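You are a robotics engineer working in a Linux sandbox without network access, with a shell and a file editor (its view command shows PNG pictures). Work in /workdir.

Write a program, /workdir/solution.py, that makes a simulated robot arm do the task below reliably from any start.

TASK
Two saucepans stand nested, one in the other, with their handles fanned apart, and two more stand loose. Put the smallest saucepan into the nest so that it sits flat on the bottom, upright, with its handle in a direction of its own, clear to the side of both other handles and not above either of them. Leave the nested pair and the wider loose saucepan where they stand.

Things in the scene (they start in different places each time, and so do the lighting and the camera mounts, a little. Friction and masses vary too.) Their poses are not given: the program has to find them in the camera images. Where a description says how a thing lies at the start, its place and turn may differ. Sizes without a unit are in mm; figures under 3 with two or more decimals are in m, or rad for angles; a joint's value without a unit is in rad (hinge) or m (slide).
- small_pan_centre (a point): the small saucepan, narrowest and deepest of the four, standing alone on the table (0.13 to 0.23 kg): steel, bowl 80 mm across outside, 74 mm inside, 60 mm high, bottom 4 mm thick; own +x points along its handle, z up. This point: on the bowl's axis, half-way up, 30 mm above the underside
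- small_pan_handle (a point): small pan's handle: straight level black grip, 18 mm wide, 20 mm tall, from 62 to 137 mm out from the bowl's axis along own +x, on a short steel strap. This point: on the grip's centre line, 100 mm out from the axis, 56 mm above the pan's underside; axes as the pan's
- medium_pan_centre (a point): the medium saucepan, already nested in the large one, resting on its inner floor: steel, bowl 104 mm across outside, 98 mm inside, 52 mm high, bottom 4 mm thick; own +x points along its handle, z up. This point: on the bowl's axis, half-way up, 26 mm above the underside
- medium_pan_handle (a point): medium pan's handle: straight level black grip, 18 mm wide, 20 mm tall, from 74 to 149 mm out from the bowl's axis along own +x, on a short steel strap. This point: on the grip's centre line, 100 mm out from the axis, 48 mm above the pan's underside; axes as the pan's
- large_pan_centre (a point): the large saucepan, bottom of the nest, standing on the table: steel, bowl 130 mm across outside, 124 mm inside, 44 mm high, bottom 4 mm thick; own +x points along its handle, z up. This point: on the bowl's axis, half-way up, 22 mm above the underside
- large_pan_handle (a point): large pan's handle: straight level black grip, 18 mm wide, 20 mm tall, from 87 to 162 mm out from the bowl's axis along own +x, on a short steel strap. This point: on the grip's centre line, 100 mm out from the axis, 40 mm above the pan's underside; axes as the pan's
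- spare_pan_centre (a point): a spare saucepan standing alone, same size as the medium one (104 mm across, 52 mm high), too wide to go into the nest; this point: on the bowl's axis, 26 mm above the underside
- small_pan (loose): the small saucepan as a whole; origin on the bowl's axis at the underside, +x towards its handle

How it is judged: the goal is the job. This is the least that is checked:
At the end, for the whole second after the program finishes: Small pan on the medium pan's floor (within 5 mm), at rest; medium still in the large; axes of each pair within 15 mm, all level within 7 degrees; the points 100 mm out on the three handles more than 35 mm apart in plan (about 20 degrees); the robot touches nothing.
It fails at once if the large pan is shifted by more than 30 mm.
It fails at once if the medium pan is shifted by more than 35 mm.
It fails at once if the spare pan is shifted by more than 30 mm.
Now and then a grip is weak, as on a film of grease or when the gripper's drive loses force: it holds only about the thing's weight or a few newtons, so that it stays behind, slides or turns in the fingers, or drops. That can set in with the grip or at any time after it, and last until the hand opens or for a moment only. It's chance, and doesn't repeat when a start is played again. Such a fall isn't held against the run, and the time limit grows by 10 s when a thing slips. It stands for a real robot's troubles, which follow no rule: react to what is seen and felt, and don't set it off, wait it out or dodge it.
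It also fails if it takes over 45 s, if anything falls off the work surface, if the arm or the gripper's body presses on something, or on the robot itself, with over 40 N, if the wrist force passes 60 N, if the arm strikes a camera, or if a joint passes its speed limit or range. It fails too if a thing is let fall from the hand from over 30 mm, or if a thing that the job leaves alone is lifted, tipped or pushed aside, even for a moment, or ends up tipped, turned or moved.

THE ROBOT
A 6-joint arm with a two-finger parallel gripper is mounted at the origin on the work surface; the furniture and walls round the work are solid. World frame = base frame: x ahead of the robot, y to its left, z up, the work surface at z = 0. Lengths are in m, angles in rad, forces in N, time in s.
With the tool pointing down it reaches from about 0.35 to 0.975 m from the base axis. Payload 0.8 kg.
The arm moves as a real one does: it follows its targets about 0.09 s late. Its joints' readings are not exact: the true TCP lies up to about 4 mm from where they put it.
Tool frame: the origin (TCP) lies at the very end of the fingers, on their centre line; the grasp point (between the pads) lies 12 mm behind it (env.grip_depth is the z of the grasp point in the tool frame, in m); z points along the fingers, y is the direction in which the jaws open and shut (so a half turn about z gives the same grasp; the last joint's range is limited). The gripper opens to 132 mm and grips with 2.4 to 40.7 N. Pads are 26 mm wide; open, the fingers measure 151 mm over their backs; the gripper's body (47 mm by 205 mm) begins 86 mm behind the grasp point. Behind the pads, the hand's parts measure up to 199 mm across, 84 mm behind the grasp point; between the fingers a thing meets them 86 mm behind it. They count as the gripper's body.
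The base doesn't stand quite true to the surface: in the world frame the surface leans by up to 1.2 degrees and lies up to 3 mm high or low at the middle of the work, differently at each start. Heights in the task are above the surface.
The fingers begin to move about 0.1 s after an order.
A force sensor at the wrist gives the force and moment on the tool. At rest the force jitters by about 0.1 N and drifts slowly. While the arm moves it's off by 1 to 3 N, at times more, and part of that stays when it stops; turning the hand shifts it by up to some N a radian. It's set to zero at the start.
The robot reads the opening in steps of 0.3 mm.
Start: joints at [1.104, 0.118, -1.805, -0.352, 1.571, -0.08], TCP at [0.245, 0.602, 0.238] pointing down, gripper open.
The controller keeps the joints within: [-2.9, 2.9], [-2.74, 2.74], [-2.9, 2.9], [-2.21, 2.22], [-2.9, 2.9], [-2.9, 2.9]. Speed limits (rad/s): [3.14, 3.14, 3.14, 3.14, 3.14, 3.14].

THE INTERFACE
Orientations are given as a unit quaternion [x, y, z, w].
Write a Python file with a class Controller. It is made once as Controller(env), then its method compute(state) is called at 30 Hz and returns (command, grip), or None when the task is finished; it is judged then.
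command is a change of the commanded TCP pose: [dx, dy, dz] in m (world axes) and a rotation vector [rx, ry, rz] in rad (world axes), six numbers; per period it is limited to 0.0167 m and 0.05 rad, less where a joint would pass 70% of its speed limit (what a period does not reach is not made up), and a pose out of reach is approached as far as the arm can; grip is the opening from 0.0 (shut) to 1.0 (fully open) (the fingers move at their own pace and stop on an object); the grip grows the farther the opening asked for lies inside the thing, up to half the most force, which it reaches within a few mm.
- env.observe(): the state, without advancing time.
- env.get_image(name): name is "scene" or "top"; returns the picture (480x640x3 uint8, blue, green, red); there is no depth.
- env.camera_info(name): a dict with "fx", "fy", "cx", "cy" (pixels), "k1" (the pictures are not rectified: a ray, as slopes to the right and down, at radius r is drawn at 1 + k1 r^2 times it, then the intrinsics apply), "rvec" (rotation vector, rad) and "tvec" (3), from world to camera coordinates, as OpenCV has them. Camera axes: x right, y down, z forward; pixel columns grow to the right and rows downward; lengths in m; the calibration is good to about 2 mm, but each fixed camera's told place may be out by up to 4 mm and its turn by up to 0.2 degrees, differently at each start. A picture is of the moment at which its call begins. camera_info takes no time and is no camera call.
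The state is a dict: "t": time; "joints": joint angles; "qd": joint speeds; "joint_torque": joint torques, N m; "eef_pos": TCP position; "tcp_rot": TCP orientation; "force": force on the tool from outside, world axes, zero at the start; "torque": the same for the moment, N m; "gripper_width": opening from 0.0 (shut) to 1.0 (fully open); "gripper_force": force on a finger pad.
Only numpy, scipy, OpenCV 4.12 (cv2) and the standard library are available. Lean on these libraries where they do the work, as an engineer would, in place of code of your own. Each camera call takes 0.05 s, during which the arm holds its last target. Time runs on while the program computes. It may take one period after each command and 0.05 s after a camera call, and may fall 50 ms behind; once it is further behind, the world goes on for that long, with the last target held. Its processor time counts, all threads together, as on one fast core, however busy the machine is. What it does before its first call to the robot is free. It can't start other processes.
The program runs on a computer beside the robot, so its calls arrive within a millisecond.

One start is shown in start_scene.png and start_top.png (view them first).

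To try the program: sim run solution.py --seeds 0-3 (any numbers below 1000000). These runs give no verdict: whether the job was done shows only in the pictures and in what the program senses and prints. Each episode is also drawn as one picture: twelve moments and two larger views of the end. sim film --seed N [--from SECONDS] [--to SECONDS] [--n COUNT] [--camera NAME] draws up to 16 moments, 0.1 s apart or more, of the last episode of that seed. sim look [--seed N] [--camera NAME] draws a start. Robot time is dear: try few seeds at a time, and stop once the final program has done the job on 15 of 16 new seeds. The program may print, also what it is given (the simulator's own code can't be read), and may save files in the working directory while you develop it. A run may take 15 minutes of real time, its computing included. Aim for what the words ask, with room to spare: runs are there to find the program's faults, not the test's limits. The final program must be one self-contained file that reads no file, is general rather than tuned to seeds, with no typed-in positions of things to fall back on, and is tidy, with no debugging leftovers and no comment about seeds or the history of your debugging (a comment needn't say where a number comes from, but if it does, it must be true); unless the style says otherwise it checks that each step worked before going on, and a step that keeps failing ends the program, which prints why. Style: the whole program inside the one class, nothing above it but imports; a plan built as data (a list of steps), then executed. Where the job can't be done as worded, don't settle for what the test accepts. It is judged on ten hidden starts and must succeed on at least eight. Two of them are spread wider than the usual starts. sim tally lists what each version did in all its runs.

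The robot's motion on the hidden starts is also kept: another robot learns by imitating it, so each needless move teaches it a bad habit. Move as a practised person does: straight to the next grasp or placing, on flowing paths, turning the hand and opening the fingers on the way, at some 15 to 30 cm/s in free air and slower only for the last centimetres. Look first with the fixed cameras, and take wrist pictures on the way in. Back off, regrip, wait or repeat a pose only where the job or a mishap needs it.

View /workdir/start_scene.png

View /workdir/start_top.png

```bash
cd /workdir; ls -la; sim --help; sim run --help; sim look --help; sim film --help; nproc; python3 -c "import cv2,scipy,numpy;print(cv2.__version__,scipy.__version__,numpy.__version__)"
```

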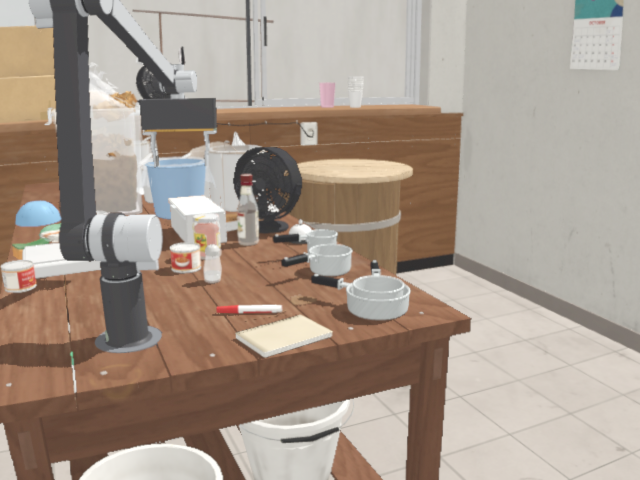

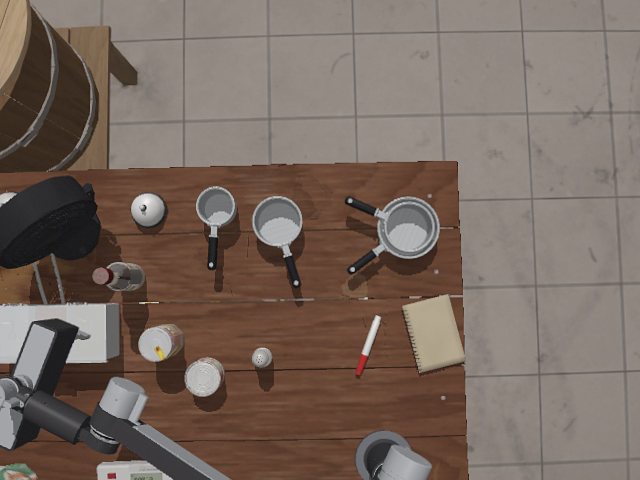

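```text
total 688
drwxr-xr-x  3 agent agent   4096 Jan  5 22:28 .
drwxr-xr-x 23 root  root    4096 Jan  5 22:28 ..
drwxr-xr-x  2 agent agent   4096 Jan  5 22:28 pics
-rw-r--r--  1 agent agent 322016 Jan  1  1970 start_scene.png
-rw-r--r--  1 agent agent 368536 Jan  1  1970 start_top.png
usage: sim [-h] {run,look,film,tally} ...

positional arguments:
  {run,look,film,tally}

options:
  -h, --help            show this help message and exit
usage: sim run [-h] [--seeds SEEDS] [--film] program

positional arguments:
  program

options:
  -h, --help     show this help message and exit
  --seeds SEEDS
  --film
usage: sim look [-h] [--seed SEED] [--camera CAMERA]

options:
  -h, --help       show this help message and exit
  --seed SEED
  --camera CAMERA
usage: sim film [-h] [--seed SEED] [--from START] [--to STOP] [--n N]
                [--camera CAMERA]

options:
  -h, --help       show this help message and exit
  --seed SEED
  --from START
  --to STOP
  --n N
  --camera CAMERA
4
4.12.0 1.16.1 2.3.5
```

```bash
cd /workdir; for s in 1 2 3 4 5 6; do sim look --seed $s --camera top; sim look --seed $s --camera scene; done; ls pics; sim tally
```

```text
picture: /workdir/pics/look_1.png
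picture: /workdir/pics/look_2.png
picture: /workdir/pics/look_3.png
picture: /workdir/pics/look_4.png
picture: /workdir/pics/look_5.png
picture: /workdir/pics/look_6.png
picture: /workdir/pics/look_7.png
picture: /workdir/pics/look_8.png
picture: /workdir/pics/look_9.png
picture: /workdir/pics/look_10.png
picture: /workdir/pics/look_11.png
picture: /workdir/pics/look_12.png
look_1.png
look_10.png
look_11.png
look_12.png
look_2.png
look_3.png
look_4.png
look_5.png
look_6.png
look_7.png
look_8.png
look_9.png
no runs yet
```

```bash
cd /workdir; python3 -c "
import cv2,numpy as np
a=[cv2.imread(f'pics/look_{i}.png') for i in range(1,13)]
print(a[0].shape)
t=a[0::2];s=a[1::2]
cv2.imwrite('t.png',np.vstack([np.hstack(t[:3]),np.hstack(t[3:])]))
cv2.imwrite('s.png',np.vstack([np.hstack(s[:3]),np.hstack(s[3:])]))"
```

View /workdir/t.png

View /workdir/s.png

```text
(480, 640, 3)
```

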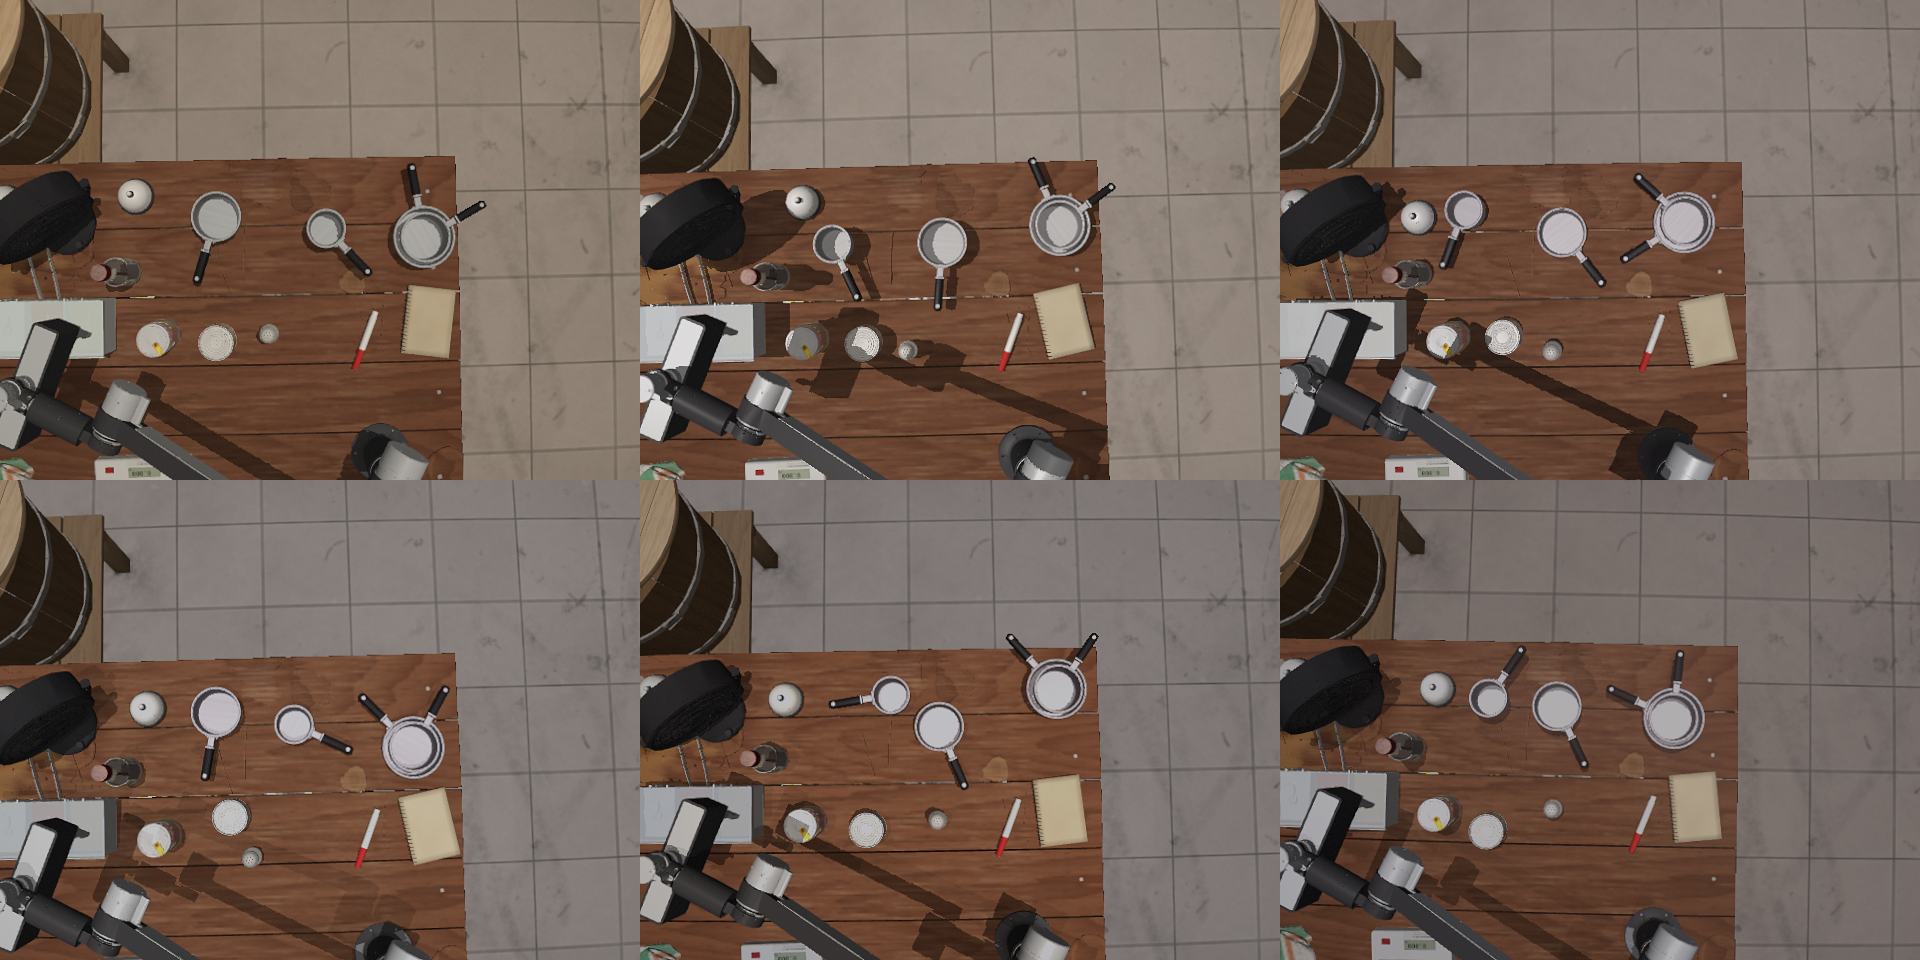

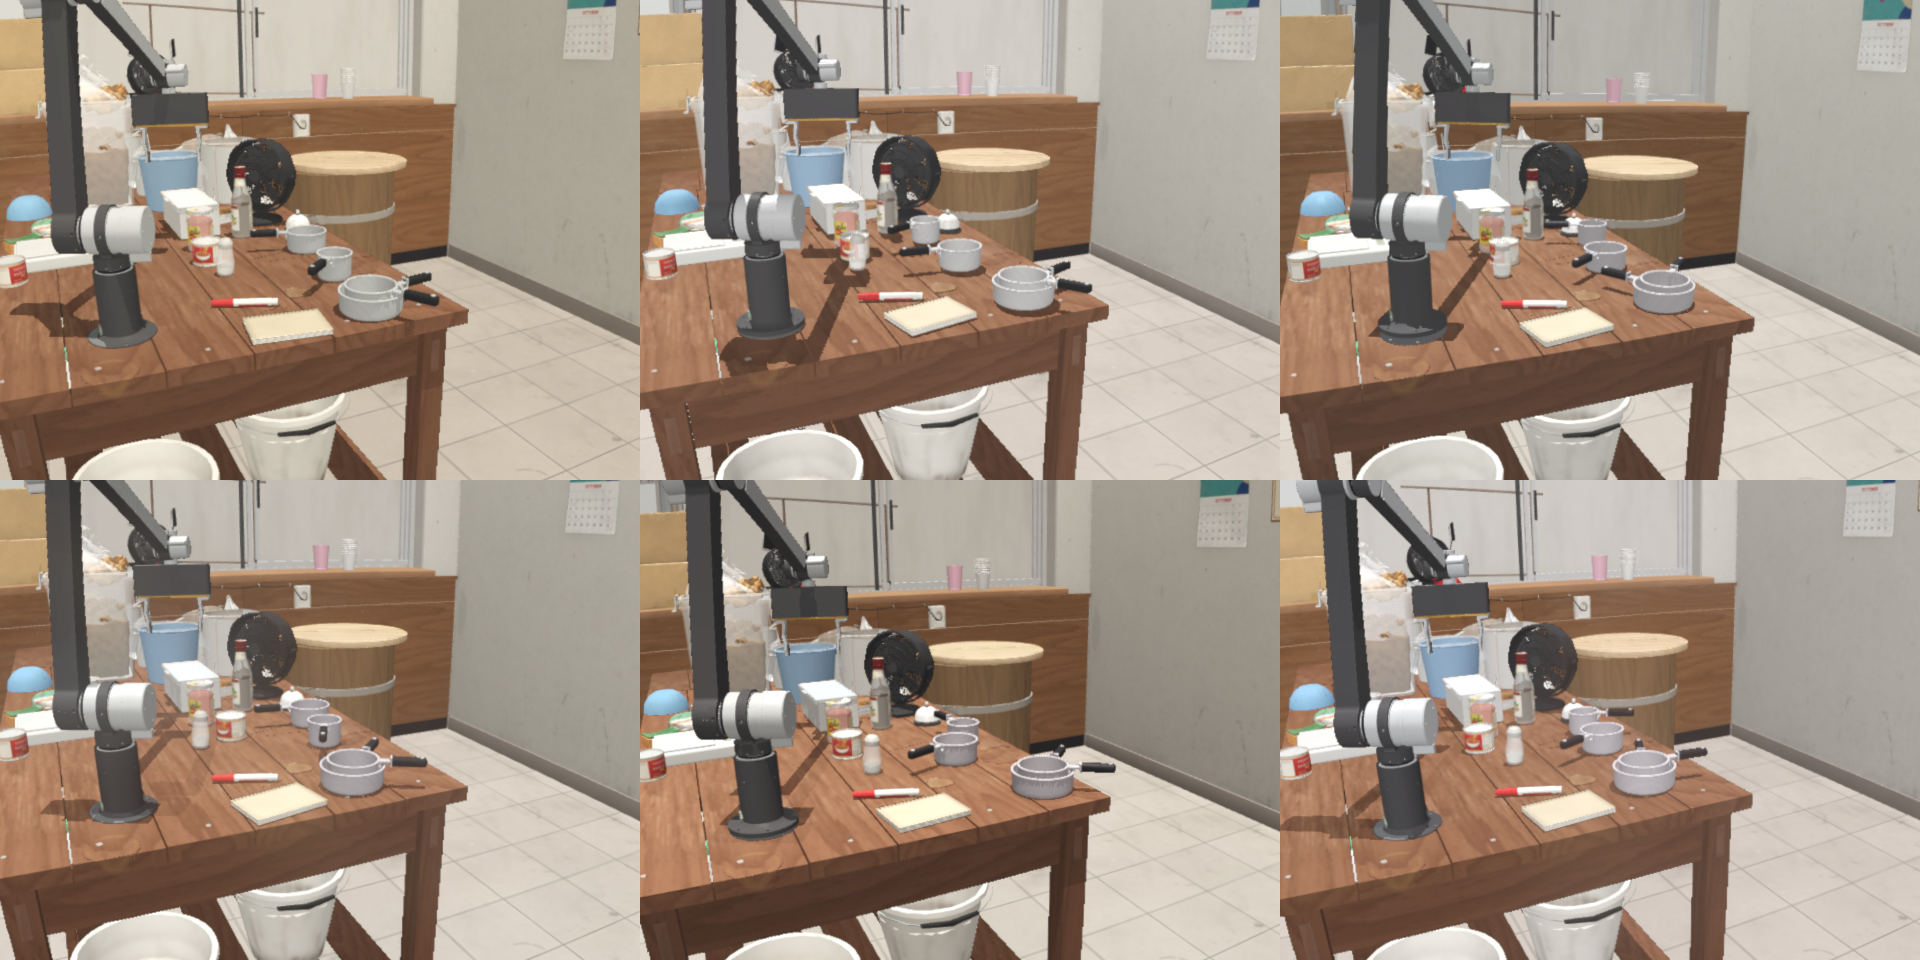

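```bash
cd /workdir; mkdir -p data; cat > cap.py <<'E'
import numpy as np, cv2, pickle, os, time
class Controller:
    def __init__(s, env):
        s.env=env
    def compute(s, st):
        e=s.env
        d={n:(e.get_image(n), e.camera_info(n)) for n in ('top','scene')}
        d['top2']=e.get_image('top')
        d['st']=st
        pickle.dump(d,open('/workdir/data/c_%d.pkl'%time.time_ns(),'wb'))
        print(st, d['top'][1], d['scene'][1], e.grip_depth, [a for a in dir(e) if a[0]!='_'])
        return None
E
time sim run cap.py --seeds 0-2; ls data
```

```text
seed 0: ran (1.45 s)
  peaks (forces smoothed over 0.04 s; joint_speed as a share of its limit): {'wrist_N': 0.05, 'joint_speed': 0.0}
  printed:
    {'t': 0.0, 'joints': array([ 1.10560684,  0.11820214, -1.80552221, -0.33672141,  1.57373551,
           -0.08005578]), 'qd': array([ 1.35004246e-03, -3.02359866e-03,  2.63945333e-03, -2.96344001e-03,
           -3.94533268e-05, -1.30785802e-03]), 'joint_torque': array([-4.54703314e-02, -1.92829398e+01,  1.50499005e+01, -1.77582782e+00,
           -9.56497056e-04,  1.47270719e-03]), 'eef_pos': array([0.2420142 , 0.59917875, 0.2353666 ]), 'tcp_rot': array([ 0.82934065,  0.55868262, -0.00778198,  0.00269488]), 'force': array([0., 0., 0.]), 'torque': array([-3.53822738e-05, -4.97839896e-04,  3.01148531e-04]), 'gripper_force': 0.0, 'gripper_width': 0.9992065890887107} {'fx': 621.0422491510313, 'fy': 621.0422491510313, 'cx': 316.2309909195357, 'cy': 238.01284288271881, 'k1': -0.07796770473324087, 'rvec': array([ 2.18857149, -2.18025771,  0.05924874]), 'tvec': array([0.15502527, 0.50511561, 1.3478854 ])} {'fx': 610.0825363480669, 'fy': 610.0825363480669, 'cx': 332.7295768436755, 'cy': 246.980736158545, 'k1': -0.14948995342405938, 'rvec': array([ 1.80356547, -0.43267056,  0.27803908]), 'tvec': array([-0.37434596,  0.16496818,  1.14167753])} -0.0115 ['IKError', 'camera_info', 'get_image', 'grip_depth', 'observe']
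seed 1: ran (1.45 s)
  peaks (forces smoothed over 0.04 s; joint_speed as a share of its limit): {'wrist_N': 1.24, 'joint_speed': 0.02}
  printed:
    {'t': 0.0, 'joints': array([ 1.1096468 ,  0.11819311, -1.81732551, -0.33821885,  1.57226359,
           -0.08006928]), 'qd': array([-0.00685998, -0.01055737,  0.03541683, -0.03957612,  0.0739266 ,
            0.00323539]), 'joint_torque': array([-2.19995495e-01, -1.79835283e+01,  1.05766751e+01, -1.69926859e+00,
            6.53391576e-03,  3.45741937e-03]), 'eef_pos': array([0.23796375, 0.59611029, 0.22862249]), 'tcp_rot': array([ 0.82816056,  0.56033378, -0.01189509,  0.00588581]), 'force': array([0., 0., 0.]), 'torque': array([0.00577025, 0.00384661, 0.00217429]), 'gripper_force': 0.0, 'gripper_width': 0.9992065890887107} {'fx': 621.0422491510313, 'fy': 621.0422491510313, 'cx': 316.2309909195357, 'cy': 238.01284288271881, 'k1': -0.07796770473324087, 'rvec': array([ 2.19299199, -2.23539903,  0.03497529]), 'tvec': array([0.14592372, 0.47053957, 1.3647728 ])} {'fx': 610.0825363480669, 'fy': 610.0825363480669, 'cx': 332.7295768436755, 'cy': 246.980736158545, 'k1': -0.14948995342405938, 'rvec': array([ 1.82875903, -0.42816248,  0.29262989]), 'tvec': array([-0.39575449,  0.16817789,  1.12005952])} -0.0115 ['IKError', 'camera_info', 'get_image', 'grip_depth', 'observe']
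seed 2: ran (1.45 s)
  peaks (forces smoothed over 0.04 s; joint_speed as a share of its limit): {'wrist_N': 0.03, 'joint_speed': 0.0}
  printed:
    {'t': 0.0, 'joints': array([ 1.10414635,  0.11822114, -1.80552742, -0.3367364 ,  1.57222099,
           -0.08002341]), 'qd': array([-7.06665087e-05, -3.54065085e-03,  6.76148386e-03, -7.00051393e-04,
            2.67535924e-03, -3.41282281e-03]), 'joint_torque': array([-2.95403395e-03, -1.93628699e+01,  1.50261428e+01, -1.77459201e+00,
           -1.40271415e-04, -2.68705232e-03]), 'eef_pos': array([0.24320283, 0.59866879, 0.23535287]), 'tcp_rot': array([ 0.82975467,  0.55806895, -0.0074169 ,  0.00335169]), 'force': array([0., 0., 0.]), 'torque': array([-8.85798456e-05,  8.38290893e-04,  6.32149673e-04]), 'gripper_force': 0.0, 'gripper_width': 0.9992065890887107} {'fx': 621.0422491510313, 'fy': 621.0422491510313, 'cx': 316.2309909195357, 'cy': 238.01284288271881, 'k1': -0.07796770473324087, 'rvec': array([ 2.14807772, -2.21273506,  0.05095646]), 'tvec': array([0.15853302, 0.48321313, 1.36801715])} {'fx': 610.0825363480669, 'fy': 610.0825363480669, 'cx': 332.7295768436755, 'cy': 246.980736158545, 'k1': -0.14948995342405938, 'rvec': array([ 1.81713679, -0.40522158,  0.30927815]), 'tvec': array([-0.38398819,  0.14541566,  1.14543934])} -0.0115 ['IKError', 'camera_info', 'get_image', 'grip_depth', 'observe']
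3 run
c_1799188150839556341.pkl
c_1799188151944065511.pkl
c_1799188152705883796.pkl

real	0m4.746s
user	0m0.018s
sys	0m0.007s
```

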